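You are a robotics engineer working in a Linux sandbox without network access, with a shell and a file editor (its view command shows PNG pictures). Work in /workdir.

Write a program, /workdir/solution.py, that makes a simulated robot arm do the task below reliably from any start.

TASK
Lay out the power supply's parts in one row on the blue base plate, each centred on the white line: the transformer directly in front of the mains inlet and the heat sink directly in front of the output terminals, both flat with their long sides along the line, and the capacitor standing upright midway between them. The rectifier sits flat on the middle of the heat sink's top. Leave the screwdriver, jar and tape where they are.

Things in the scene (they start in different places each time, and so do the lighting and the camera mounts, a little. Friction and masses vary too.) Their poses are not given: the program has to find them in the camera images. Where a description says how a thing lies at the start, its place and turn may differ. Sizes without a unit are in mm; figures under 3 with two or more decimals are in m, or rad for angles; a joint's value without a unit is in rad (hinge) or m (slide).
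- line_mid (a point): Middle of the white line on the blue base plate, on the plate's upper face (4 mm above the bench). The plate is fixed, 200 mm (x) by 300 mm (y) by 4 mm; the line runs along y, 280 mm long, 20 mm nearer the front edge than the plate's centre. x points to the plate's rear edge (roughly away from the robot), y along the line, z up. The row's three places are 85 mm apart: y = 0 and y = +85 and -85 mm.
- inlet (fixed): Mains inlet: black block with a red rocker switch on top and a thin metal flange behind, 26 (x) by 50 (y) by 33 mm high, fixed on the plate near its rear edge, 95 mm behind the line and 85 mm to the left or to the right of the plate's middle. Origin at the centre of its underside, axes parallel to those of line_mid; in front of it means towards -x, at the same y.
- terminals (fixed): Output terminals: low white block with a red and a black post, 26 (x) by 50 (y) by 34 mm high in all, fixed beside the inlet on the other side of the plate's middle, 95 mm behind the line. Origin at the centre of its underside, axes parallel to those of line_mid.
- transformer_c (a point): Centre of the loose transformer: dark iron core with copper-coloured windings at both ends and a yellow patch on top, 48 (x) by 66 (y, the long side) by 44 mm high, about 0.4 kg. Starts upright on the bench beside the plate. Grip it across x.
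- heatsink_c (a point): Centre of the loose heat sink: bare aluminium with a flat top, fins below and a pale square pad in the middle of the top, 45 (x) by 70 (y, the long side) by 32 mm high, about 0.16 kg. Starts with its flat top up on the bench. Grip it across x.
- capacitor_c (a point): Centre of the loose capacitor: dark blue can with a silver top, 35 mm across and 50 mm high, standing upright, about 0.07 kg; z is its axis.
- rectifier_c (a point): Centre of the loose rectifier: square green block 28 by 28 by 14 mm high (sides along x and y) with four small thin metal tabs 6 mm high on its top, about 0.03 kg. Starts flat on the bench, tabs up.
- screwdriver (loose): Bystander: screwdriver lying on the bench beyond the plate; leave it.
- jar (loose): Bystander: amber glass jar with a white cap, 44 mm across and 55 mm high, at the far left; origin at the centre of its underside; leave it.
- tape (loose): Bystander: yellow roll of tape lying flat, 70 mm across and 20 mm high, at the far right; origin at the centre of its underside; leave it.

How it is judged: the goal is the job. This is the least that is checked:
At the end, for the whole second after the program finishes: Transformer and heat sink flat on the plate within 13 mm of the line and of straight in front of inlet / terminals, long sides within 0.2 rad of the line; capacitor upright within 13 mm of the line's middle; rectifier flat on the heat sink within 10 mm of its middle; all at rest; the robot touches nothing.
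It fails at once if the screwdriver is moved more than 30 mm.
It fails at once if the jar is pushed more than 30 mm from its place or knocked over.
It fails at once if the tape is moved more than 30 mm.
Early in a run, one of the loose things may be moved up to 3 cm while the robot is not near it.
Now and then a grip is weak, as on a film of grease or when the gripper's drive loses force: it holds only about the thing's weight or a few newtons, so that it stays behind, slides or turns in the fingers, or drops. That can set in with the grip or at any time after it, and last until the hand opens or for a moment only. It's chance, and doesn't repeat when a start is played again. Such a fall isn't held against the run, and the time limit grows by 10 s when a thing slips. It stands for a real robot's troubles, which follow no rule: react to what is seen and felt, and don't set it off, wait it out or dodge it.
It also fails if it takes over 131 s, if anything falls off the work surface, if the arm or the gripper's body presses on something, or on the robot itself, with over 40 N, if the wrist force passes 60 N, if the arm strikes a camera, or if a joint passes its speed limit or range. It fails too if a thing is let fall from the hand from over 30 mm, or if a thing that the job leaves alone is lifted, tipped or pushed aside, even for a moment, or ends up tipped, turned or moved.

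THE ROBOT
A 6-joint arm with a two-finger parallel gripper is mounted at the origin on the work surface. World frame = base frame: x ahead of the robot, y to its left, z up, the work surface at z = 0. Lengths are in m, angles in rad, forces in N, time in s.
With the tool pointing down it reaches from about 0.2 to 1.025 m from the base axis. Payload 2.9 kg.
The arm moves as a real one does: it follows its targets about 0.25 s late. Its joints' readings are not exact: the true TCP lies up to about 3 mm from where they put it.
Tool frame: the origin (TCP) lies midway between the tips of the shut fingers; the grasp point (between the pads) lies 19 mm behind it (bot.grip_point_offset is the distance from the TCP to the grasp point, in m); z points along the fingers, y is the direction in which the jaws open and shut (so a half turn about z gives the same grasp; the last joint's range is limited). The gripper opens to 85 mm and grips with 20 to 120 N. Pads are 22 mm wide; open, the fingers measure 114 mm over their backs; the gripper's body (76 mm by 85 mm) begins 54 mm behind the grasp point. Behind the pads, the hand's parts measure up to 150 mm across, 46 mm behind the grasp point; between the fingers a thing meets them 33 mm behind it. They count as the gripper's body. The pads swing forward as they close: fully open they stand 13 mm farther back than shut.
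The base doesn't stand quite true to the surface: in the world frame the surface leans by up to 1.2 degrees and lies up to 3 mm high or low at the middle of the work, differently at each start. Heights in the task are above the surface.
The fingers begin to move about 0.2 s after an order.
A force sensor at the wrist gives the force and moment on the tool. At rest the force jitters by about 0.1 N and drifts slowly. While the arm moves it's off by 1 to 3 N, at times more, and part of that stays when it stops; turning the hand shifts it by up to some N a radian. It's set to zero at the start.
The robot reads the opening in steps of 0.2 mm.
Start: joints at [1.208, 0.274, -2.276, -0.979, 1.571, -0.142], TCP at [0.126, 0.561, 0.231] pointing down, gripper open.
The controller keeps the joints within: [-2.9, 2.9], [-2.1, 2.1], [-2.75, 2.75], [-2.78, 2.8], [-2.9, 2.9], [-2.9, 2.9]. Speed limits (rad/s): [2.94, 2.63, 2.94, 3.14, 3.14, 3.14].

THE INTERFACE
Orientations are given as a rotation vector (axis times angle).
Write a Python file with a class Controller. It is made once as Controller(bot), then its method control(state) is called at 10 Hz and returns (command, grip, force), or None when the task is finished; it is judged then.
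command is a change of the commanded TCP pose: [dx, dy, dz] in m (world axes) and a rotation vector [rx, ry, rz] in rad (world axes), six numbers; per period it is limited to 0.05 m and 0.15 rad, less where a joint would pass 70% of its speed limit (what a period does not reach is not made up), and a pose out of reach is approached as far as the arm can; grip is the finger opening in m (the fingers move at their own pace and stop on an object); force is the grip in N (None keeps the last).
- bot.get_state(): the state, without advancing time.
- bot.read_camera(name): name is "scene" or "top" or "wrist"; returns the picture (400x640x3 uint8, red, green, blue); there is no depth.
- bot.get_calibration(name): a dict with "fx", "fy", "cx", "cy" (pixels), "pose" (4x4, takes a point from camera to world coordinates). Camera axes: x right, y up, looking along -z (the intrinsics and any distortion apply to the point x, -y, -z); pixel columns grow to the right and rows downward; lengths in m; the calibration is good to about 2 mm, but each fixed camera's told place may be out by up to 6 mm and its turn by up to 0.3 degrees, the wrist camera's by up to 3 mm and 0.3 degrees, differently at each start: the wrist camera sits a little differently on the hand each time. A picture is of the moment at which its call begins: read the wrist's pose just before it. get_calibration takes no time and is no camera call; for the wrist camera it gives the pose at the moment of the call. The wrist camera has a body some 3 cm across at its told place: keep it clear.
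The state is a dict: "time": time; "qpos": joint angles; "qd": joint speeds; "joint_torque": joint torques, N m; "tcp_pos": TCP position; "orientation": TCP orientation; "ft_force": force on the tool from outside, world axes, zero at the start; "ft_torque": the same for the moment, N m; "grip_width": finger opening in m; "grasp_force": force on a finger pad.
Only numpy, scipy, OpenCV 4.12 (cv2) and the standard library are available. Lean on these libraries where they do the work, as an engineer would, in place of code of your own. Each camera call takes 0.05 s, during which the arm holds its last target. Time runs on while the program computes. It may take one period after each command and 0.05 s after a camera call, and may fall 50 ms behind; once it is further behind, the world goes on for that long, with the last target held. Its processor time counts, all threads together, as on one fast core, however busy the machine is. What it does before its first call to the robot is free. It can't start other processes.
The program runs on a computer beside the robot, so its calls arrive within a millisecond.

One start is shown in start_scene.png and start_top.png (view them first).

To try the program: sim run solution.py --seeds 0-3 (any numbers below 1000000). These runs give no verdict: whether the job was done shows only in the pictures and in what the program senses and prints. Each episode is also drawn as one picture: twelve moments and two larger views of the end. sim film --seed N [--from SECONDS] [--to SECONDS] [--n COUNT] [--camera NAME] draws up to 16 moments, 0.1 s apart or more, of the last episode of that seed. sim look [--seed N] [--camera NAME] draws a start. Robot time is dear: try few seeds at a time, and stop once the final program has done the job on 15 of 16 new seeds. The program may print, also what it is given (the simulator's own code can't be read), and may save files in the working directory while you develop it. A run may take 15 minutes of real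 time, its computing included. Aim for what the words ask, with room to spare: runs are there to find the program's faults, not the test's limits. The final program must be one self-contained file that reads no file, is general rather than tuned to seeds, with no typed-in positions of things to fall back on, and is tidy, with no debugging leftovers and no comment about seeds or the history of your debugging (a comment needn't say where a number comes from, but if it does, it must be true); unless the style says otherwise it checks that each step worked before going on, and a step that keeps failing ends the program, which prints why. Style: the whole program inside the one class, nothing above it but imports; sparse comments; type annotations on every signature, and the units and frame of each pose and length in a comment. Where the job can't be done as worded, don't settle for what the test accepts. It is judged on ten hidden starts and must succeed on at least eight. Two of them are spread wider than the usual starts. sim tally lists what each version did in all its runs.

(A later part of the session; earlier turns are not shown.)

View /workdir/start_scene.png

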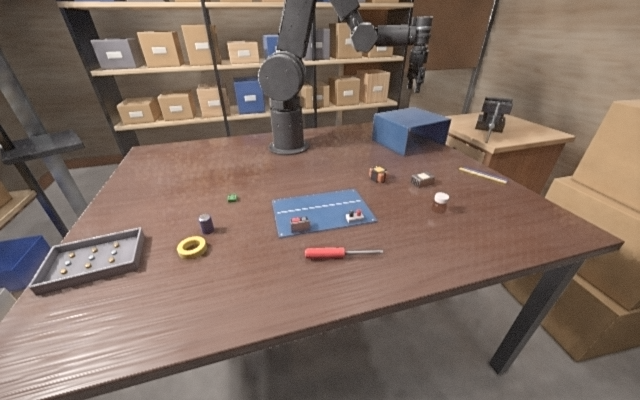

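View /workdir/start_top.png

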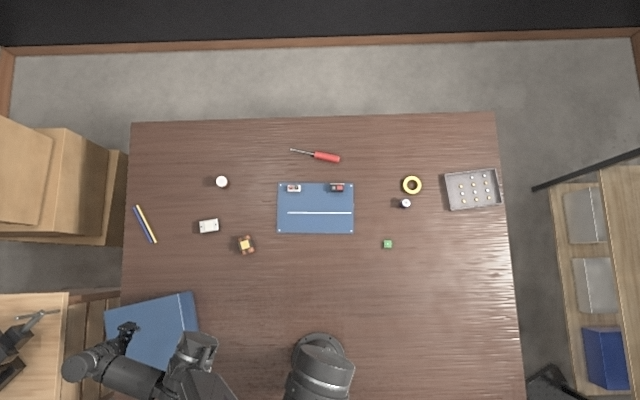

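```bash
cd /workdir; cat > solution.py <<'E'
from itertools import product
from typing import Any, Generator, NamedTuple, Optional

import cv2
import numpy as np
from scipy.optimize import brentq
from scipy.spatial import cKDTree
from scipy.spatial.transform import Rotation


class Controller:
    """Lays out the power supply's parts along the line on the base plate.

    Lengths are in m, angles in rad, forces in N, times in s, and all are in the world
    frame unless a comment says otherwise. A pose is [x, y, z, yaw]. The hand's pose is
    its TCP, pointing down, with the yaw of the tool's x axis. A thing's pose is the middle
    of its underside with the yaw of its long side: a hand of that yaw grips across it.
    """

    class Thing(NamedTuple):
        size: tuple[float, float, float]  # length, width, height; m, own frame
        colour: str  # of the mark that it is found by
        mark: tuple[float, float, float]  # mark's length, width, height over the underside; m
        round: bool = False
        tip: float = 0.0  # fingertips' height over its underside when gripped, m
        force: float = 20.0  # grip, N

    class View(NamedTuple):
        image: np.ndarray
        lens: np.ndarray  # fx, fy, cx, cy; pixels
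        turn: np.ndarray  # camera axes to world axes
        eye: np.ndarray  # camera's place; m, world
        cell: float  # grid pitch of the plan views made from it, m

    class Blob(NamedTuple):
        score: float
        centre: np.ndarray  # x, y, z; m, world
        yaw: float  # of its long side; rad, world
        length: float  # m

    class Setback(Exception):
        """A step failed; the message says how."""

    Steps = Generator[tuple[np.ndarray, float, float], None, Any]

    THINGS = {
        "plate": Thing((0.300, 0.200, 0.004), "blue", (0.300, 0.200, 0.004)),
        "heat sink": Thing((0.070, 0.045, 0.032), "white", (0.070, 0.045, 0.032), tip=0.008, force=30),
        "jar": Thing((0.044, 0.044, 0.055), "white", (0.044, 0.044, 0.055), round=True),
        "tape": Thing((0.070, 0.070, 0.020), "yellow", (0.071, 0.071, 0.020), round=True),
        "transformer": Thing((0.066, 0.048, 0.044), "yellow", (0.031, 0.029, 0.044), tip=0.010, force=40),
        "capacitor": Thing((0.035, 0.035, 0.050), "white", (0.030, 0.030, 0.050), round=True, tip=0.016),
        "rectifier": Thing((0.028, 0.028, 0.020), "green", (0.031, 0.029, 0.007), tip=0.007),
    }
    LINE = Thing((0.280, 0.004, 0.0), "white", (0.280, 0.004, 0.0))
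    FIXTURE = Thing((0.056, 0.032, 0.034), "white", (0.040, 0.018, 0.022))  # inlet or terminals
    # Plate frame, m: spacing of the row; line to fixtures; line to the plate's centre.
    PITCH, FIXTURE_BACK, CENTRE_BACK = 0.085, 0.095, 0.020

    # Arm, m: shoulder height; sideways offset; joint 4 to tool axis; joint 5 to TCP;
    # least span from shoulder to joint 4 that the elbow's range allows.
    SHOULDER, OFFSET, WRIST, TOOL, MIN_SPAN = 0.3215, 0.0815, 0.2407, 0.2269, 0.187
    MAX_TWIST = 2.3  # hand's yaw against its bearing from the base, rad

    PERIOD = 0.1  # s
    OPEN = 0.085  # full finger opening, m
    HOVER = 0.095  # TCP over a part's top while looking at it, m
    SURVEY = 0.29  # TCP height for wide views, m
    CLUTTER_HEIGHT = 0.16  # assumed for unknown things, m
    CARRY_GAP = 0.016  # under a carried part, m
    TRAVEL, CARRY, APPROACH, CREEP = 0.35, 0.17, 0.08, 0.004  # m/s
    TOLERANCE = (0.004, 0.07)  # of a placed part; m, rad
    ATTEMPTS = 5

    def __init__(self, bot: Any) -> None:
        self.bot = bot
        self.state = bot.get_state()
        self.turn = Rotation.from_rotvec(self.state["orientation"])  # commanded, world
        x_axis = self.turn.apply([1, 0, 0])
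        self.hand = np.r_[self.state["tcp_pos"], np.arctan2(x_axis[1], x_axis[0])]  # commanded pose
        self.home = self.hand.copy()
        self.grip, self.force = self.OPEN, 20.0
        self.mount = np.zeros(3)  # correction to the wrist camera's place; m, camera frame
        self.bench = np.zeros(3)  # bench height = bench . [x, y, 1]
        self.bench_points: dict[str, np.ndarray] = {}  # x, y, z
        self.poses: dict[str, np.ndarray] = {}
        self.goals: dict[str, np.ndarray] = {}
        self.fixed: list[tuple[np.ndarray, float]] = []  # outline (x, y), height over the bench
        self.clutter = np.empty((0, 2))  # outlines (x, y) of unknown things
        self.script = self._run()

    def control(self, state: dict[str, Any]) -> Optional[tuple[np.ndarray, float, float]]:
        self.state = state
        try:
            return next(self.script, None)
        except self.Setback as reason:
            print(f"Stopped: {reason}")
            return None

    # The job

    def _run(self) -> Steps:
        self._survey_bench()
        yield from self._survey_plate()
        tries = dict.fromkeys(["capacitor", "transformer", "heat sink", "rectifier"], 0)
        while todo := [name for name in tries if not self._in_place(name)]:
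            name = min(todo, key=self._rank)
            if tries[name] == self.ATTEMPTS:
                raise self.Setback(f"the {name} is not in place after {self.ATTEMPTS} attempts")
            tries[name] += 1
            try:
                yield from self._locate(name)
                if not self._in_place(name):
                    yield from self._transfer(name)
                    yield from self._inspect(name)
            except self.Setback as reason:
                print(f"{self.state['time']:.1f} s: {reason}")
                self.unsure.add(name)
        for name in tries:
            distance, angle = self._error(name)
            print(f"{name}: seen {distance * 1e3:.1f} mm and {angle:.3f} rad from its place")

    def _rank(self, name: str) -> tuple[bool, bool, bool, float]:
        """Sort key: rectifier last, hemmed-in parts late, else capacitor, then the longest way."""
        way = np.linalg.norm((self._goal(name) - self.poses[name])[:2])
        return name == "rectifier", self._plan_grasp(name)[2] < 0.005, name != "capacitor", -way

    def _goal(self, name: str) -> np.ndarray:
        if name == "rectifier":
            return self.poses["heat sink"] + self._up(self.THINGS["heat sink"].size[2])
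        return self.goals[name]

    def _error(self, name: str) -> tuple[float, float]:
        """Distance (m) and turn (rad) between a part and its goal."""
        thing, miss = self.THINGS[name], self.poses[name] - self._goal(name)
        angle = 0.0 if thing.round else abs(self._wrap(miss[3], self._symmetry(thing)))
        return float(np.linalg.norm(miss[:2])), angle

    def _in_place(self, name: str) -> bool:
        return name not in self.unsure and bool(np.all(np.less(self._error(name), self.TOLERANCE)))

    def _transfer(self, name: str) -> Steps:
        thing = self.THINGS[name]
        grasp, opening, room = self._plan_grasp(name)
        if room < 0.001:
            raise self.Setback(f"no room for the fingers beside the {name}")
        try:
            yield from self._grasp(name, grasp, opening)
            held = self._hand_turn().inv().apply(self.poses[name][:3] - self.state["tcp_pos"])
            held[1] = 0.0  # part's underside; m, tool frame; the jaws centre it
            yield from self._deliver(name, held)
        except self.Setback:
            yield from self._release(thing, opening)
            raise
        yield from self._release(thing, thing.size[1] + 0.020)

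    def _grasp(self, name: str, grasp: np.ndarray, opening: float) -> Steps:
        thing = self.THINGS[name]
        if abs(grasp[3] - self.hand[3]) > 0.3:
            yield from self._move(np.r_[grasp[:2], self.hand[2], grasp[3]])
        self.grip, self.force = opening, thing.force
        yield from self._move(np.r_[grasp[:2], self.poses[name][2] + 0.062, grasp[3]])
        yield from self._await_fingers()
        yield from self._settle()
        yield from self._move(grasp, self.APPROACH, guarded=True)
        yield from self._settle()
        if name == "rectifier" and self._support(name, grasp) < self._bench_at(grasp) + 0.01:
            # Too low to judge by eye: feel for the surface beside it.
            if (yield from self._touch(0.014)):
                self.poses[name][2] = self.state["tcp_pos"][2] + self._pad_retreat(opening)
            yield from self._move(np.r_[grasp[:2], self.poses[name][2] + 0.002, grasp[3]])
        self.grip = 0.0
        yield from self._await_fingers()
        if abs(self.state["grip_width"] - thing.size[1]) > 0.004:
            raise self.Setback(f"the fingers did not close on the {name}")

    def _deliver(self, name: str, held: np.ndarray) -> Steps:
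        """Lifts, carries and sets down a part whose underside is at `held` (m, tool frame)."""
        goal, start = self._goal(name), self.hand.copy()
        yaw = min(self._yaws(self.THINGS[name], goal, np.pi), key=lambda a: abs(a - start[3]))
        end = np.r_[goal[:3] - self._orientation(np.r_[goal[:3], yaw]).apply(held), yaw]
        path = self._plan_carry(name, end, held[2])
        seat = self._seat(name, held)
        try:
            yield from self._move(path[0], self.APPROACH)
            yield from self._settle(0.003)
            self._check_hold(name, held, seat)
            yield from self._follow(path, self.CARRY, guarded=True, carrying=name)
            yield from self._settle(0.002)
            self._check_hold(name, held, seat)
        except self.Setback:
            yield from self._put_aside(name, held, path)
            raise
        yield from self._move(end + self._up(0.004), self.APPROACH)
        yield from self._settle()
        self.poses[name] = goal.copy()
        if not (yield from self._touch(0.012)):
            raise self.Setback(f"the {name} was not felt to land")

    def _put_aside(self, name: str, held: np.ndarray, path: np.ndarray) -> Steps:
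        """Lowers a badly held part at the nearest free spot of its path (hand poses)."""
        self.poses[name][:2] = self.state["tcp_pos"][:2]
        if not self._holding(name):
            return
        floor = np.array([self._support(name, pose) for pose in path]) + held[2]
        free = path[:, 2] - floor < self.CARRY_GAP + 0.008
        free[[0, -1]] = True
        distance = np.linalg.norm(path[:, :2] - self.hand[:2], axis=1)
        here, spot = np.argmin(distance), np.argmin(np.where(free, distance, np.inf))
        way = path[np.linspace(here, spot, abs(spot - here) + 1).round().astype(int)]
        yield from self._follow(np.vstack([self.hand, way]), self.APPROACH)
        yield from self._settle(0.002)
        self.poses[name][:2] = self.hand[:2]
        yield from self._touch(self.hand[2] - floor[spot], carrying=name)

    def _holding(self, name: str) -> bool:
        return self.state["grip_width"] > self.THINGS[name].size[1] - 0.004

    def _check_hold(self, name: str, held: np.ndarray, seat: Optional[np.ndarray]) -> None:
        if not self._holding(name):
            raise self.Setback(f"the {name} slipped out of the fingers")
        if seat is not None:
            now = self._seat(name, held)
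            if now is None or np.linalg.norm(now - seat) > 0.002:
                raise self.Setback(f"the {name} slid in the fingers")

    def _release(self, thing: Thing, opening: float) -> Steps:
        self.grip = opening
        yield from self._await_fingers()
        height = self._hover_height(self.hand, self.hand[2] - thing.tip + thing.size[2])
        yield from self._move(np.r_[self.hand[:2], height, self.hand[3]])
        self.grip = self.OPEN

    def _inspect(self, name: str) -> Steps:
        """Measures the part just set down, and notes any neighbour that has shifted."""
        yield from self._settle(0.002)
        view = self._view("wrist")
        for other in self.goals:
            if other != name and self._in_place(other):
                pose = self._sight(view, other, self.poses[other], 0.04)
                if pose is not None and np.linalg.norm((pose - self.poses[other])[:2]) > 0.005:
                    self.unsure.add(other)
        pose = self._sight(view, name, self.poses[name], 0.04)
        if pose is None:
            raise self.Setback(f"the {name} is not seen at its place")
        self.poses[name] = pose

    # Looking

    def _survey_bench(self) -> None:
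        """Finds every thing roughly, in the top camera."""
        for _ in range(self.ATTEMPTS):
            view = self._view("top")
            for name in self.THINGS:
                if name not in self.poses and (found := self._candidates(view, name)):
                    self.poses[name] = found[0]
            missing = [name for name in self.THINGS if name not in self.poses]
            if not missing:
                break
        if set(missing) - {"jar", "tape"}:
            raise self.Setback(f"the top camera does not show: {', '.join(missing)}")
        self.clutter = self._find_clutter(view)

    def _candidates(self, view: View, name: str) -> list[np.ndarray]:
        """Poses within reach at which a thing seems to be, the likeliest first."""
        thing = self.THINGS[name]
        taken = [pose[:2] for other, pose in self.poses.items() if other not in (name, "plate")]
        if "plate" in self.poses:
            back = self.FIXTURE_BACK - self.CENTRE_BACK
            taken += [self._on_plate(self.poses["plate"], back, y)[:2] for y in (self.PITCH, -self.PITCH)]
        blobs = self._blobs(view, thing, np.array([0.52, 0.0, thing.mark[2]]), (0.40, 0.62))
        return [self._pose_of(view, name, blob) for blob in blobs
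                if 0.33 < np.hypot(*blob.centre[:2]) < 1.0
                and all(np.linalg.norm(blob.centre[:2] - spot) > 0.03 for spot in taken)]

    def _find_clutter(self, view: View) -> np.ndarray:
        """Outlines (x, y) of large blue or grey areas that are none of the known things."""
        plan, corner = self._plan_view(view, np.array([0.5, 0.0, 0.01]), (0.45, 0.70))
        red, _, blue = cv2.split(cv2.blur(plan, (3, 3)))
        mask = (blue > 1.12 * red) | ((blue > 0.97 * red) & (red < 150))
        mask = cv2.morphologyEx(mask.astype(np.uint8), cv2.MORPH_OPEN, np.ones((3, 3)))
        outlines = [np.empty((0, 2))]
        for contour in cv2.findContours(mask, cv2.RETR_EXTERNAL, cv2.CHAIN_APPROX_NONE)[0]:
            outline = (corner + contour[:, 0] * view.cell).astype(np.float32)
            if cv2.contourArea(outline) > 0.002 and all(
                    cv2.pointPolygonTest(outline, tuple(pose[:2]), True) < -0.03
                    for pose in self.poses.values()):
                outlines.append(outline[::2])
        return np.vstack(outlines)

    def _survey_plate(self) -> Steps:
        """Triangulates the line's ends; turning the hand reveals the camera's mounting error."""
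        thickness = self.THINGS["plate"].size[2]
        guess = self._on_plate(self.poses["plate"], -self.CENTRE_BACK, 0.0) + self._up(thickness)
        # TCP from the line's middle (x, y; m, plate frame) and its yaw from the line (rad).
        stations = [(0.03, 0.03, -0.1), (0.04, 0.10, -1.5), (0.04, -0.08, -1.5),
                    (0.10, 0.03, -0.5), (0.12, -0.05, -1.1), (0.0, 0.0, -0.8)]
        views, sightings = [], []
        for x, y, yaw in stations:
            station = self._on_plate(guess, x, y)
            yield from self._move(np.r_[station[:2], self.SURVEY, station[3] + yaw])
            yield from self._settle(0.003)
            view = self._view("wrist")
            for blob in self._blobs(view, self.LINE, guess[:3], (0.12, 0.18))[:1]:
                along = np.r_[self._heading(blob.yaw % np.pi), 0.0] * blob.length / 2
                views.append(view)
                sightings.append([blob.centre + along, blob.centre - along])
            if len(views) == 3:
                break
        else:
            raise self.Setback("the wrist camera does not show the white line")
        (left, right), self.mount = self._triangulate(views, sightings, 0.003)
        if abs(np.linalg.norm(left - right) - self.LINE.size[0]) > 0.01:
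            raise self.Setback("the white line's measured length is wrong")
        self._add_bench_point("left end", left - [0, 0, thickness])
        self._add_bench_point("right end", right - [0, 0, thickness])
        line = np.r_[(left + right) / 2, np.arctan2(*(left - right)[1::-1])]

        shift = (line - guess)[:2]  # the top camera's error
        self.clutter += shift
        for pose in self.poses.values():
            pose[:2] += shift
            pose[2] = self._bench_at(pose)
        fixtures = [self._on_plate(line, self.FIXTURE_BACK, y) for y in (self.PITCH, -self.PITCH)]
        self.fixed = [(self._outline(self.FIXTURE, pose), thickness + self.FIXTURE.size[2]) for pose in fixtures]
        contrast = np.median([self._brightness(v, fixtures[1]) - self._brightness(v, fixtures[0]) for v in views])
        if abs(contrast) < 15:
            raise self.Setback("the inlet cannot be told from the terminals")
        inlet = np.sign(contrast) * self.PITCH
        for name, y in (("transformer", inlet), ("capacitor", 0.0), ("heat sink", -inlet)):
            self.goals[name] = self._on_plate(line, 0.0, y)

    def _brightness(self, view: View, fixture: np.ndarray) -> float:
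        """Median green level of a fixture's top: low for black and red, high for white."""
        grid = np.array(list(product(np.linspace(-0.5, 0.5, 11), repeat=2))) * self.FIXTURE.mark[:2]
        return float(np.median(self._sample(view, fixture + self._up(self.FIXTURE.mark[2]), grid)[:, 1]))

    def _locate(self, name: str) -> Steps:
        """Measures a part from close by, widening the search if it is not where expected."""
        self.grip = self.OPEN
        if (yield from self._measure(name)):
            return
        yaw = np.arctan2(self.hand[1], self.hand[0])
        yield from self._move(np.r_[self.hand[:2], self.SURVEY, yaw])
        yield from self._settle(0.003)
        pose = self._sight(self._view("wrist"), name, self.poses[name], 0.18)
        if pose is not None:
            self.poses[name] = pose
            if (yield from self._measure(name, yaw)):
                return
        yield from self._move(self.home)
        yield from self._settle(0.01)
        for pose in self._candidates(self._view("top"), name)[:2]:
            self.poses[name] = pose
            yaw = np.arctan2(pose[1], pose[0]) + 0.7
            yield from self._move(np.r_[pose[:2], self.home[2], yaw])
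            if (yield from self._measure(name, yaw)):
                return
        raise self.Setback(f"the {name} is not found standing upright")

    def _measure(self, name: str, yaw: Optional[float] = None) -> Steps:
        """Looks with the camera, then with the TCP, over a part; returns whether it was seen."""
        thing = self.THINGS[name]
        yaw = self._plan_grasp(name)[0][3] if yaw is None else yaw
        views, sightings = [], []
        for offset in ((-0.055, 0.030), (0.0, 0.0)):  # TCP from the part; m, along and across the yaw
            pose = self.poses[name]
            height = self._hover_height(pose, self._support(name, pose) + thing.size[2])
            spot = self._to_world(np.r_[pose[:3], yaw], np.array(offset))
            yield from self._move(np.r_[spot, height, yaw])
            yield from self._settle(0.003)
            view = self._view("wrist")
            pose = self._sight(view, name, pose, 0.06)
            if pose is not None:
                self.poses[name] = pose
                views.append(view)
                sightings.append([pose[:3] + [0, 0, thing.mark[2]]])
            self._update_neighbours(view, name)
        if not views:
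            return False
        if len(views) == 2:
            top = self._triangulate(views, sightings, 1e-6)[0][0]
            rise = top[2] - thing.mark[2] - self._support(name, top)
            if name != "rectifier" and abs(rise) < 0.010 and name not in self.bench_points:
                self._add_bench_point(name, np.r_[top[:2], self._bench_at(top) + rise])
        # The first view is the steeper one, so its ray depends least on the height.
        pose, ray = self.poses[name], sightings[0][0] - views[0].eye
        pose[2] = self._support(name, pose)
        pose[:2] = (views[0].eye + ray * (pose[2] + thing.mark[2] - views[0].eye[2]) / ray[2])[:2]
        self.unsure.discard(name)
        return True

    def _update_neighbours(self, view: View, name: str) -> None:
        for other, old in self.poses.items():
            near = np.linalg.norm((old - self.poses[name])[:2]) < 0.15
            if near and other not in (name, "plate") and not self._covers("plate", old):
                new = self._sight(view, other, old, 0.045)
                if new is not None:
                    self.poses[other] = new

    def _sight(self, view: View, name: str, near: np.ndarray, radius: float) -> Optional[np.ndarray]:
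        """Pose of a thing resting within `radius` of `near` (x, y), or None."""
        thing = self.THINGS[name]
        reach = radius + thing.mark[0] * 0.75
        level = self._support(name, near)
        for _ in range(2):
            blobs = self._blobs(view, thing, np.r_[near[:2], level + thing.mark[2]], (reach, reach))
            if not blobs:
                return None
            assumed, level = level, self._support(name, blobs[0].centre)
            if abs(level - assumed) < 0.002:
                break
        return self._pose_of(view, name, blobs[0])

    def _seat(self, name: str, held: np.ndarray) -> Optional[np.ndarray]:
        """Where the gripped part's mark is seen (m, tool frame), or None."""
        thing, tcp, turn = self.THINGS[name], self.bot.get_state()["tcp_pos"], self._hand_turn()
        expected = tcp + turn.apply(held - [0, 0, thing.mark[2]])
        blobs = self._blobs(self._view("wrist"), thing, expected, (0.055, 0.055))
        return turn.inv().apply(blobs[0].centre - tcp) if blobs else None

    # Image work

    def _view(self, camera: str) -> View:
        told = self.bot.get_calibration(camera)
        image = self.bot.read_camera(camera)
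        pose = np.array(told["pose"])
        lens = np.array([told[key] for key in ("fx", "fy", "cx", "cy")])
        if camera == "wrist":
            return self.View(image, lens, pose[:3, :3], pose[:3, 3] + pose[:3, :3] @ self.mount, 0.0005)
        return self.View(image, lens, pose[:3, :3], pose[:3, 3], 0.002)

    def _projection(self, view: View, height: float) -> np.ndarray:
        """Homography from x, y on the level plane at `height` to pixels."""
        fx, fy, cx, cy = view.lens
        camera = np.array([[fx, 0, -cx], [0, -fy, -cy], [0, 0, -1]]) @ view.turn.T
        return camera @ np.c_[np.eye(3, 2), [0, 0, height] - view.eye]

    def _plan_view(self, view: View, centre: np.ndarray,
                   reach: tuple[float, float]) -> tuple[np.ndarray, np.ndarray]:
        """Picture of the level plane about `centre` (columns x, rows y), and its corner's x, y."""
        corner = centre[:2] - reach
        grid = np.array([[view.cell, 0, corner[0]], [0, view.cell, corner[1]], [0, 0, 1]])
        size = tuple(int(2 * r / view.cell) for r in reach)
        plan = cv2.warpPerspective(view.image, self._projection(view, centre[2]) @ grid, size,
                                   flags=cv2.INTER_LINEAR | cv2.WARP_INVERSE_MAP,
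                                   borderMode=cv2.BORDER_REPLICATE)
        return plan.astype(np.float32), corner

    def _sample(self, view: View, pose: np.ndarray, points: np.ndarray) -> np.ndarray:
        """Colours at points (m, along and across the pose's yaw) at the pose's height."""
        pixels = cv2.perspectiveTransform(self._to_world(pose, points)[None], self._projection(view, pose[2]))
        return cv2.remap(view.image, pixels.astype(np.float32), None, cv2.INTER_LINEAR)[0].astype(float)

    def _blobs(self, view: View, thing: Thing, centre: np.ndarray, reach: tuple[float, float]) -> list[Blob]:
        """Areas that keep the mark's size, shape and colour over many thresholds, best first."""
        plan, corner = self._plan_view(view, centre, reach)
        strength, likeness = self._colour_maps(plan, thing.colour)
        strength = cv2.medianBlur(strength, 3)
        mark = np.array(thing.mark[:2])
        spread = 0.001 + view.cell + 0.03 * mark
        fill = np.pi / 4 if thing.round else 1.0
        fill_spread = 0.05 + 2 * view.cell / mark[1]
        votes = []  # weight, x, y, length, yaw
        for threshold in np.arange(max(strength.min(), 0.0) + 2, strength.max(), 4):
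            mask = (strength > threshold).astype(np.uint8)
            for contour in cv2.findContours(mask, cv2.RETR_LIST, cv2.CHAIN_APPROX_SIMPLE)[0]:
                area = -cv2.contourArea(contour, oriented=True)  # holes come out negative
                if not 0.4 < area * view.cell ** 2 / (mark.prod() * fill) < 1.8:
                    continue
                middle, sides, degrees = cv2.minAreaRect(contour)
                size = (np.sort(sides)[::-1] + 0.5) * view.cell
                misfit = np.r_[(size - mark) / spread, (area / np.prod(sides) - fill) / fill_spread]
                core = max(int(0.6 * min(sides)), 1)
                weight = np.exp(-misfit @ misfit / 2) * cv2.getRectSubPix(likeness, (core, core), middle).mean()
                yaw = np.radians(degrees) + (np.pi / 2 if sides[1] > sides[0] else 0.0)
                if weight > 0.005:
                    votes.append([weight, *(corner + np.array(middle) * view.cell), size[0], yaw])
        blobs, votes = [], np.array(votes)
        while len(votes):
            group = np.linalg.norm(votes[:, 1:3] - votes[np.argmax(votes[:, 0]), 1:3], axis=1) < 0.012
            weights, yaws = votes[group, 0], votes[group, 4]
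            x, y, length = np.average(votes[group, 1:4], axis=0, weights=weights ** 2)
            yaw = yaws[np.argmax(weights)]
            yaw += np.average(self._wrap(yaws - yaw, np.pi / 2), weights=weights ** 2)
            if weights.sum() > 0.4:
                blobs.append(self.Blob(weights.sum(), np.array([x, y, centre[2]]), yaw, length))
            votes = votes[~group]
        return sorted(blobs, key=lambda blob: -blob.score)

    def _colour_maps(self, plan: np.ndarray, colour: str) -> tuple[np.ndarray, np.ndarray]:
        """A grey picture in which the colour stands out, and how like it each pixel is (0 to 1)."""
        red, green, blue = cv2.split(plan)
        if colour == "blue":
            strength = blue - red
            likeness = strength / 20
        elif colour == "green":
            strength = 250 * (green - np.maximum(red, blue)) / (green + 30)
            likeness = strength / 25
        elif colour == "yellow":
            strength = np.minimum(red, green) - 0.5 * blue
            likeness = (np.minimum(red, green) - blue - 10) / 35
        else:
            strength = np.minimum(np.minimum(red, green), blue)
            likeness = (60 - np.maximum(red, green) + blue) / 30
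        return strength, np.clip(likeness, 0, 1)

    def _pose_of(self, view: View, name: str, blob: Blob) -> np.ndarray:
        pose = np.r_[blob.centre, blob.yaw]
        if name == "transformer":
            # Its patch is nearly square: the copper windings show the long side.
            windings = np.array(list(product((-0.023, -0.020, 0.020, 0.023), (-0.011, -0.008, 0.008, 0.011))))
            pose = max((pose, pose + [0, 0, 0, np.pi / 2]),
                       key=lambda p: np.mean(self._sample(view, p, windings) @ [1, 0, -1]))
        return pose - self._up(self.THINGS[name].mark[2])

    def _triangulate(self, views: list[View], sightings: list[list[np.ndarray]],
                     play: float) -> tuple[np.ndarray, np.ndarray]:
        """Points (m, world) at which the rays through the sightings meet, and the camera's
        shift (m, camera frame; expected size `play`) that makes them meet best."""
        count = len(sightings[0])
        rows = [np.c_[np.zeros((3, 3 * count)), np.eye(3) * 0.0003 / play]]
        values = [np.zeros(3)]
        for view, points in zip(views, sightings):
            for which, point in zip(np.eye(count), points):
                ray = point - view.eye
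                across = np.eye(3) - np.outer(ray, ray) / (ray @ ray)
                rows.append(np.c_[np.kron(which, across), -across @ view.turn])
                values.append(across @ view.eye)
        solution = np.linalg.lstsq(np.vstack(rows), np.concatenate(values), rcond=None)[0]
        return solution[:-3].reshape(count, 3), solution[-3:]

    # The scene's geometry

    def _add_bench_point(self, name: str, point: np.ndarray) -> None:
        """Refits the bench's plane, with a weak pull towards level."""
        self.bench_points[name] = point
        points = np.array(list(self.bench_points.values()))
        rows = np.vstack([np.c_[points[:, :2], np.ones(len(points))], 0.06 * np.eye(2, 3)])
        self.bench = np.linalg.lstsq(rows, np.r_[points[:, 2], 0, 0], rcond=None)[0]

    def _bench_at(self, points: np.ndarray) -> np.ndarray:
        return points[..., :2] @ self.bench[:2] + self.bench[2]

    def _covers(self, name: str, point: np.ndarray) -> bool:
        local = self._to_local(self.poses[name], point[:2])
        return bool(np.all(2 * np.abs(local) < self.THINGS[name].size[:2]))

    def _support(self, name: str, point: np.ndarray) -> float:
        """Height of what a thing would rest on at x, y."""
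        bases = ("plate", "heat sink", "transformer") if name == "rectifier" else ("plate",)
        return self._bench_at(point) + sum(self.THINGS[b].size[2] for b in bases if self._covers(b, point))

    def _outline(self, thing: Thing, pose: np.ndarray) -> np.ndarray:
        ring = self._heading(np.linspace(0, 2 * np.pi, 48, endpoint=False))
        if not thing.round:
            ring /= np.abs(ring).max(axis=1, keepdims=True)
        return self._to_world(pose, ring * thing.size[:2] / 2)

    def _obstacles(self, name: str) -> list[tuple[np.ndarray, float]]:
        """Outline (x, y) and height over the bench of all that stands around a part."""
        found = [(self._outline(self.THINGS[other], pose), pose[2] - self._bench_at(pose) + self.THINGS[other].size[2])
                 for other, pose in self.poses.items() if other not in (name, "plate")]
        return found + self.fixed

    def _hover_height(self, point: np.ndarray, top: float) -> float:
        crowded = np.any(np.linalg.norm(self.clutter - point[:2], axis=1) < 0.14)
        return max(top + self.HOVER, self.CLUTTER_HEIGHT if crowded else 0.0)

    def _to_world(self, pose: np.ndarray, points: np.ndarray) -> np.ndarray:
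        return pose[:2] + points @ self._heading(pose[3] + np.array([0, np.pi / 2]))

    def _to_local(self, pose: np.ndarray, points: np.ndarray) -> np.ndarray:
        return (points - pose[:2]) @ self._heading(pose[3] + np.array([0, np.pi / 2])).T

    def _on_plate(self, origin: np.ndarray, back: float, left: float) -> np.ndarray:
        """The pose `back` and `left` (m, plate frame) of a pose whose yaw is along the line."""
        origin = np.r_[origin[:3], origin[3] % np.pi]
        return np.r_[self._to_world(origin, np.array([left, -back])), origin[2:]]

    def _heading(self, yaw: float | np.ndarray) -> np.ndarray:
        return np.stack([np.cos(yaw), np.sin(yaw)], axis=-1)

    def _wrap(self, angle: float | np.ndarray, period: float) -> float | np.ndarray:
        return (angle + period / 2) % period - period / 2

    def _up(self, height: float) -> np.ndarray:
        return np.array([0.0, 0.0, height, 0.0])

    # Planning

    def _symmetry(self, thing: Thing) -> float:
        """Turn (rad) between equally good grips."""
        if thing.round:
            return np.pi / 12
        return np.pi / 2 if thing.size[0] == thing.size[1] else np.pi

    def _yaws(self, thing: Thing, pose: np.ndarray, step: float) -> np.ndarray:
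        """Hand yaws within the wrist's range that differ from the pose's by whole steps."""
        bearing = np.arctan2(pose[1], pose[0])
        least = bearing - self.MAX_TWIST
        return np.arange(least + (pose[3] - least) % step, bearing + self.MAX_TWIST, step)

    def _pad_retreat(self, opening: float) -> float:
        """How far (m) the fingertips stand behind the TCP at an opening (m)."""
        return 0.013 * (opening / self.OPEN) ** 3

    def _room(self, hand: np.ndarray, opening: float, points: np.ndarray) -> float:
        """Least level distance (m) from the hand to points (x, y, z) on obstacles' upper edges."""
        depth = points[:, 2] - hand[2]
        half_x = np.interp(depth, [0.025, 0.040, 0.070], [0.011, 0.020, 0.038])
        half_y = np.interp(depth, [0.022, 0.052], [0.0145, 0.0325]) + opening / 2
        local = np.abs(self._to_local(hand, points[:, :2]))
        gaps = np.maximum(local[:, 0] - half_x, local[:, 1] - half_y)
        return float(gaps[depth > -0.005].min(initial=1.0))

    def _plan_grasp(self, name: str) -> tuple[np.ndarray, float, float]:
        """Hand pose, finger opening (m) and the room (m) left on either side of the fingers."""
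        thing, pose = self.THINGS[name], self.poses[name]
        floor = self._bench_at(pose)
        edges = np.vstack([np.c_[line, np.full(len(line), floor + top)] for line, top in self._obstacles(name)])
        edges = edges[np.linalg.norm(edges[:, :2] - pose[:2], axis=1) > thing.size[1] / 2]
        near = self.clutter[np.linalg.norm(self.clutter - pose[:2], axis=1) < 0.12]
        clutter = np.c_[near, np.full(len(near), self.CLUTTER_HEIGHT)]
        ends = self._yaws(thing, self._goal(name), np.pi)
        shifts = (0.0, -0.008, 0.008, -0.016, 0.016) if name == "heat sink" else (0.0,)
        lifts = (0.0,) if name == "rectifier" else (0.0, thing.size[2] - thing.tip - 0.016)
        options = []
        for yaw, gap, shift, lift in product(self._yaws(thing, pose, self._symmetry(thing)),
                                             (0.010, 0.007, 0.005, 0.003), shifts, lifts):
            height = pose[2] + thing.tip + lift - self._pad_retreat(thing.size[1])
            hand = np.r_[pose[:2] + shift * self._heading(yaw), height, yaw]
            opening = thing.size[1] + 2 * gap
            room = min(gap, self._room(hand, opening, edges))
            turning = abs(yaw - self.hand[3]) + np.abs(ends - yaw).min()
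            merit = (room + min(room, 0.004) + 0.2 * min(self._room(hand, opening, clutter), 0.01)
                     - 0.2 * (abs(shift) + lift) - 0.0005 * turning)
            options.append((merit, hand, opening, room))
        return max(options, key=lambda option: option[0])[1:]

    def _plan_carry(self, name: str, end: np.ndarray, hang: float) -> np.ndarray:
        """Hand poses to above `end` that keep the part low, round or over what is in the way.
        Its underside is `hang` (m) below the TCP."""
        length, width, _ = self.THINGS[name].size
        radius = max(np.hypot(length, width) / 2, width / 2 + 0.018) + 0.010
        start = self.hand
        u = np.linspace(0, 1, 50)[:, None]
        side = self._heading(np.arctan2(*(end - start)[1::-1]) + np.pi / 2)
        bends = np.array(list(product(np.linspace(-0.24, 0.24, 13), repeat=2)))
        bulge = bends @ np.hstack([3 * u * (1 - u) ** 2, 3 * u ** 2 * (1 - u)]).T
        straight = start + (end - start) * u ** 2 * (3 - 2 * u)
        curves = straight[:, :2] + bulge[..., None] * side
        tops = np.full(bulge.shape, self.THINGS["plate"].size[2])
        for outline, top in self._obstacles(name):
            hit = np.isfinite(cKDTree(outline).query(curves, distance_upper_bound=radius)[0])
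            tops[hit] = np.maximum(tops[hit], top)
        strides = np.linalg.norm(np.gradient(curves, axis=1), axis=2)
        along = np.cumsum(strides, axis=1)
        apart = np.abs(along[:, :, None] - along[:, None, :])
        tops = np.max(tops[:, None, :] - apart, axis=2)  # ramps of 45 degrees
        cramped = np.maximum(0.43 - np.linalg.norm(curves, axis=2), 0.0)
        cluttered = np.isfinite(cKDTree(self.clutter).query(curves, distance_upper_bound=0.08)[0])
        best = np.argmin(np.sum(strides * (1 + 50 * tops + 1000 * cramped ** 2 + 10 * cluttered), axis=1))
        heights = self._bench_at(curves[best]) + tops[best] + self.CARRY_GAP + hang
        return np.c_[curves[best], heights, straight[:, 3]]

    # Motion

    def _orientation(self, pose: np.ndarray) -> Rotation:
        """Tool pointing down, leaning towards the base only where the elbow's range demands it."""
        radius = np.sqrt(pose[:2] @ pose[:2] - self.OFFSET ** 2)

        def slack(lean: float) -> float:
            out = radius + self.TOOL * np.sin(lean) - self.WRIST * np.cos(lean)
            up = pose[2] + self.TOOL * np.cos(lean) + self.WRIST * np.sin(lean) - self.SHOULDER
            return np.hypot(out, up) - self.MIN_SPAN

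        lean = brentq(slack, 0.0, 1.0) if slack(0.0) < 0 else 0.0
        bearing = np.arctan2(pose[1], pose[0]) - np.arctan2(self.OFFSET, radius)
        axis = np.r_[self._heading(bearing + np.pi / 2), 0.0]
        return Rotation.from_rotvec(lean * axis) * Rotation.from_euler("xz", [np.pi, pose[3]])

    def _hand_turn(self) -> Rotation:
        return Rotation.from_rotvec(self.bot.get_state()["orientation"])

    def _command(self, pose: np.ndarray) -> tuple[np.ndarray, float, float]:
        turn = self._orientation(pose)
        change = np.r_[pose[:3] - self.hand[:3], (turn * self.turn.inv()).as_rotvec()]
        self.hand, self.turn = pose.copy(), turn
        return change, self.grip, self.force

    def _move(self, end: np.ndarray, speed: float = TRAVEL, guarded: bool = False) -> Steps:
        """Moves the hand to a pose along an arc about the base."""
        path = np.linspace(self.hand, end, 30)
        radii = np.linalg.norm(path[:, :2], axis=1)
        path[:, :2] *= (np.linspace(radii[0], radii[-1], len(path)) / radii)[:, None]
        yield from self._follow(path, speed, guarded)

    def _follow(self, path: np.ndarray, speed: float, guarded: bool = False,
                carrying: Optional[str] = None) -> Steps:
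        """Runs along hand poses at up to `speed` (m/s), slower where the arm is folded."""
        strides = np.diff(path, axis=0)
        speeds = np.minimum(speed, np.maximum(1.2 * (np.linalg.norm(path[1:, :2], axis=1) - self.WRIST), 0.2))
        spans = np.maximum(np.linalg.norm(strides[:, :3], axis=1) / speeds, np.abs(strides[:, 3]) / 1.15)
        times = np.r_[0.0, np.cumsum(spans + 1e-6)]
        pace = np.convolve(np.ones(int(np.ceil(times[-1] / self.PERIOD))), np.ones(4))
        resting = np.array(self.state["ft_force"])
        for time in np.cumsum(pace) / pace.sum() * times[-1]:
            yield self._command(np.array([np.interp(time, times, column) for column in path.T]))
            if carrying and not self._holding(carrying):
                raise self.Setback(f"the {carrying} slipped out of the fingers")
            if guarded and np.linalg.norm(self.state["ft_force"] - resting) > 10.0:
                yield self._command(np.r_[self.state["tcp_pos"], self.hand[3]] + self._up(0.003))
                raise self.Setback("the hand met something in its way")

    def _settle(self, within: float = 0.001) -> Steps:
        """Waits for the TCP to reach its target; takes the target from the arm if it does not."""
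        for _ in range(15):
            if np.linalg.norm(self.state["tcp_pos"] - self.hand[:3]) < within:
                return
            yield self._command(self.hand)
        if np.linalg.norm(self.state["tcp_pos"] - self.hand[:3]) > 0.003:
            self.hand[:3], self.turn = self.state["tcp_pos"], self._hand_turn()
            raise self.Setback("the arm did not reach its target")

    def _await_fingers(self) -> Steps:
        """Waits until the fingers reach their opening or stop on something."""
        widths = []
        while abs(self.state["grip_width"] - self.grip) > 0.0015 and len(widths) < 25:
            widths.append(self.state["grip_width"])
            if len(widths) > 4 and np.ptp(widths[-3:]) < 0.0005:
                return
            yield self._command(self.hand)

    def _touch(self, depth: float, carrying: Optional[str] = None) -> Steps:
        """Creeps down by at most `depth` (m); returns whether something was felt."""
        forces = [self.state["ft_force"][2]]
        for _ in range(int(depth / (self.CREEP * self.PERIOD))):
            yield self._command(self.hand - self._up(self.CREEP * self.PERIOD))
            if self.state["ft_force"][2] - np.median(forces) > 2.0:
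                yield self._command(np.r_[self.hand[:2], self.state["tcp_pos"][2] + 0.0002, self.hand[3]])
                return True
            if carrying and not self._holding(carrying):
                break
            forces.append(self.state["ft_force"][2])
        return False
E
python3 - <<'E'
s=open('/workdir/solution.py').read()
s=s.replace("        self.goals: dict[str, np.ndarray] = {}\n","        self.goals: dict[str, np.ndarray] = {}\n        self.unsure: set[str] = set()  # parts whose pose has to be measured afresh\n")
s=s.replace("_yaws(self, thing: Thing, pose","_yaws(self, pose").replace("self._yaws(thing, ","self._yaws(").replace("self._yaws(self.THINGS[name], ","self._yaws(")
open('/workdir/solution.py','w').write(s)
E
cat > dbg_tail.py <<'E'

import pickle
Base=Controller
class Controller(Base):
    def __init__(s,bot):
        s.V=[];s.L=[];np.set_printoptions(precision=1,suppress=True,linewidth=200);super().__init__(bot)
    def P(s,*a): print(f"[{s.state['time']:.1f}]",*a)
    def save(s): pickle.dump((s.V,s.L),open(f'd/r_{int(s.V[0][1][0].sum())}.pkl','wb'))
    def control(s,st):
        s.L.append((st,s.hand.copy(),s.grip))
        try: r=super().control(st)
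        except Exception: s.save(); raise
        if r is None: s.save(); print('key',int(s.V[0][1][0].sum()))
        return r
    def _view(s,c):
        v=super()._view(c);s.V.append((s.state['time'],tuple(v)));return v
    def _triangulate(s,v,g,p):
        r=super()._triangulate(v,g,p)
        if len(r[0])==2: s.P('line',np.linalg.norm(r[0][0]-r[0][1]).round(4),r[0][:,2]*1e3,'mount',r[1]*1e3)
        return r
    def _add_bench_point(s,n,p):
        b=s._bench_at(p);super()._add_bench_point(n,p)
        if 'end' not in n: s.note=f'dz {(p[2]-b)*1e3:.1f}/{(p[2]-s._bench_at(p))*1e3:.1f}'
    note='';sc=[]
    def _blobs(s,v,t,c,r):
        b=super()._blobs(v,t,c,r);s.last=b[0].score if b else 0;return b
    def _sight(s,v,n,near,r):
        p=super()._sight(v,n,near,r)
        if r>.05: s.sc=s.sc+[round(float(s.last),1)]
        return p
    def _grasp(s,n,g,o):
        s.P('grasp',n,g*[1e3,1e3,1e3,57.3],'open',round(o*1e3),'room',round(s._plan_grasp(n)[2]*1e3,1),s.note,s.sc);s.note='';s.sc=[];s.seats=[]
        yield from super()._grasp(n,g,o)
    def _seat(s,n,h):
        r=super()._seat(n,h);s.seats.append(f"{None if r is None else (r-h)[:2]*1e3} sc{s.last:.0f} w{s.state['grip_width']*1e3:.1f} f{s.state['grasp_force']:.0f}");return r
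    def _touch(s,d,carrying=None):
        z=s.hand[2];r=yield from super()._touch(d,carrying);s.P('  touch',r,f'{(z-s.hand[2])*1e3:.1f}',*s.seats);return r
E
cat > mk.sh <<'E'
cat solution.py dbg_tail.py > dbg.py
E
cat > t_top.py <<'E'
import cv2,numpy as np,pickle,glob,time,sys
from solution import Controller
d=pickle.load(open(glob.glob('d/s_*')[0],'rb'))
class B:
    def get_state(s):return d['st']
    def get_calibration(s,n):return d['top'][0]
    def read_camera(s,n):return s.im
class C(Controller):
    def _blobs(s,*a):
        s.b=super()._blobs(*a);return s.b
    def _candidates(s,v,n):
        r=super()._candidates(v,n)
        A.setdefault(n,[]).append(([b.score for b in s.b if any(np.allclose(b.centre[:2],p[:2]) for p in r)]+[0,0])[:2]+[seed]);return r
A={};T=[]
for seed in range(int(sys.argv[1]),int(sys.argv[2])):
    b=B();im=cv2.imread(f'tops/{seed}.png');b.im=im[...,::-1].copy();c=C(b)
    try:c._survey_bench()
    except Exception as e:print(seed,e)
    v=c._view('top')
    for n,p in c.poses.items():
        t=c.THINGS[n];cv2.polylines(im,[(cv2.perspectiveTransform(c._outline(t,p)[None],c._projection(v,t.size[2]))*16).astype('i4')],True,(0,255,0) if n!='capacitor' else (0,0,255),1,shift=4)
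    if len(c.clutter):
      for u in cv2.perspectiveTransform(c.clutter[None],c._projection(v,.01))[0]: cv2.circle(im,tuple(map(int,u)),0,(255,0,255))
    T.append(im[125:345,130:510])
for n,a in A.items():
    a=np.array(a);r=a[:,1]/(a[:,0]+1e-9);print(n,'med',np.median(a[:,0]).round(1),'low',a[np.argsort(a[:,0])[:3]].round(1).tolist(),'ratio',a[np.argsort(-r)[:3]].round(1).tolist())
cv2.imwrite('m.png',np.vstack([np.hstack(T[i:i+5]) for i in range(0,40,5)]))
E
python3 t_top.py 0 60
```

View /workdir/m.png

```text
plate med 2.0 low [[0.5, 0.0, 41.0], [0.9, 0.0, 21.0], [1.0, 0.0, 38.0]] ratio [[2.7, 0.0, 0.0], [2.8, 0.0, 1.0], [2.1, 0.0, 2.0]]
heat sink med 15.1 low [[9.1, 0.0, 32.0], [10.8, 0.0, 44.0], [11.5, 0.0, 27.0]] ratio [[16.7, 0.0, 0.0], [12.1, 0.0, 1.0], [18.4, 0.0, 2.0]]
jar med 17.8 low [[2.5, 0.0, 47.0], [6.0, 0.0, 3.0], [7.0, 0.0, 32.0]] ratio [[19.9, 1.6, 24.0], [22.6, 1.2, 37.0], [18.3, 0.8, 57.0]]
tape med 8.8 low [[4.0, 0.0, 14.0], [4.0, 0.0, 28.0], [4.0, 0.0, 39.0]] ratio [[10.7, 0.0, 0.0], [10.1, 0.0, 1.0], [7.4, 0.0, 2.0]]
transformer med 5.5 low [[2.7, 0.0, 24.0], [3.3, 0.0, 37.0], [3.9, 0.0, 55.0]] ratio [[5.9, 0.0, 0.0], [5.8, 0.0, 1.0], [5.5, 0.0, 2.0]]
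capacitor med 19.2 low [[10.5, 2.4, 58.0], [13.3, 4.2, 18.0], [13.6, 3.9, 38.0]] ratio [[18.0, 12.7, 5.0], [13.3, 4.2, 18.0], [16.4, 5.1, 53.0]]
rectifier med 2.0 low [[0.6, 0.0, 32.0], [1.3, 0.0, 5.0], [1.5, 0.0, 52.0]] ratio [[1.8, 0.0, 0.0], [1.6, 0.0, 1.0], [1.6, 0.0, 2.0]]
```

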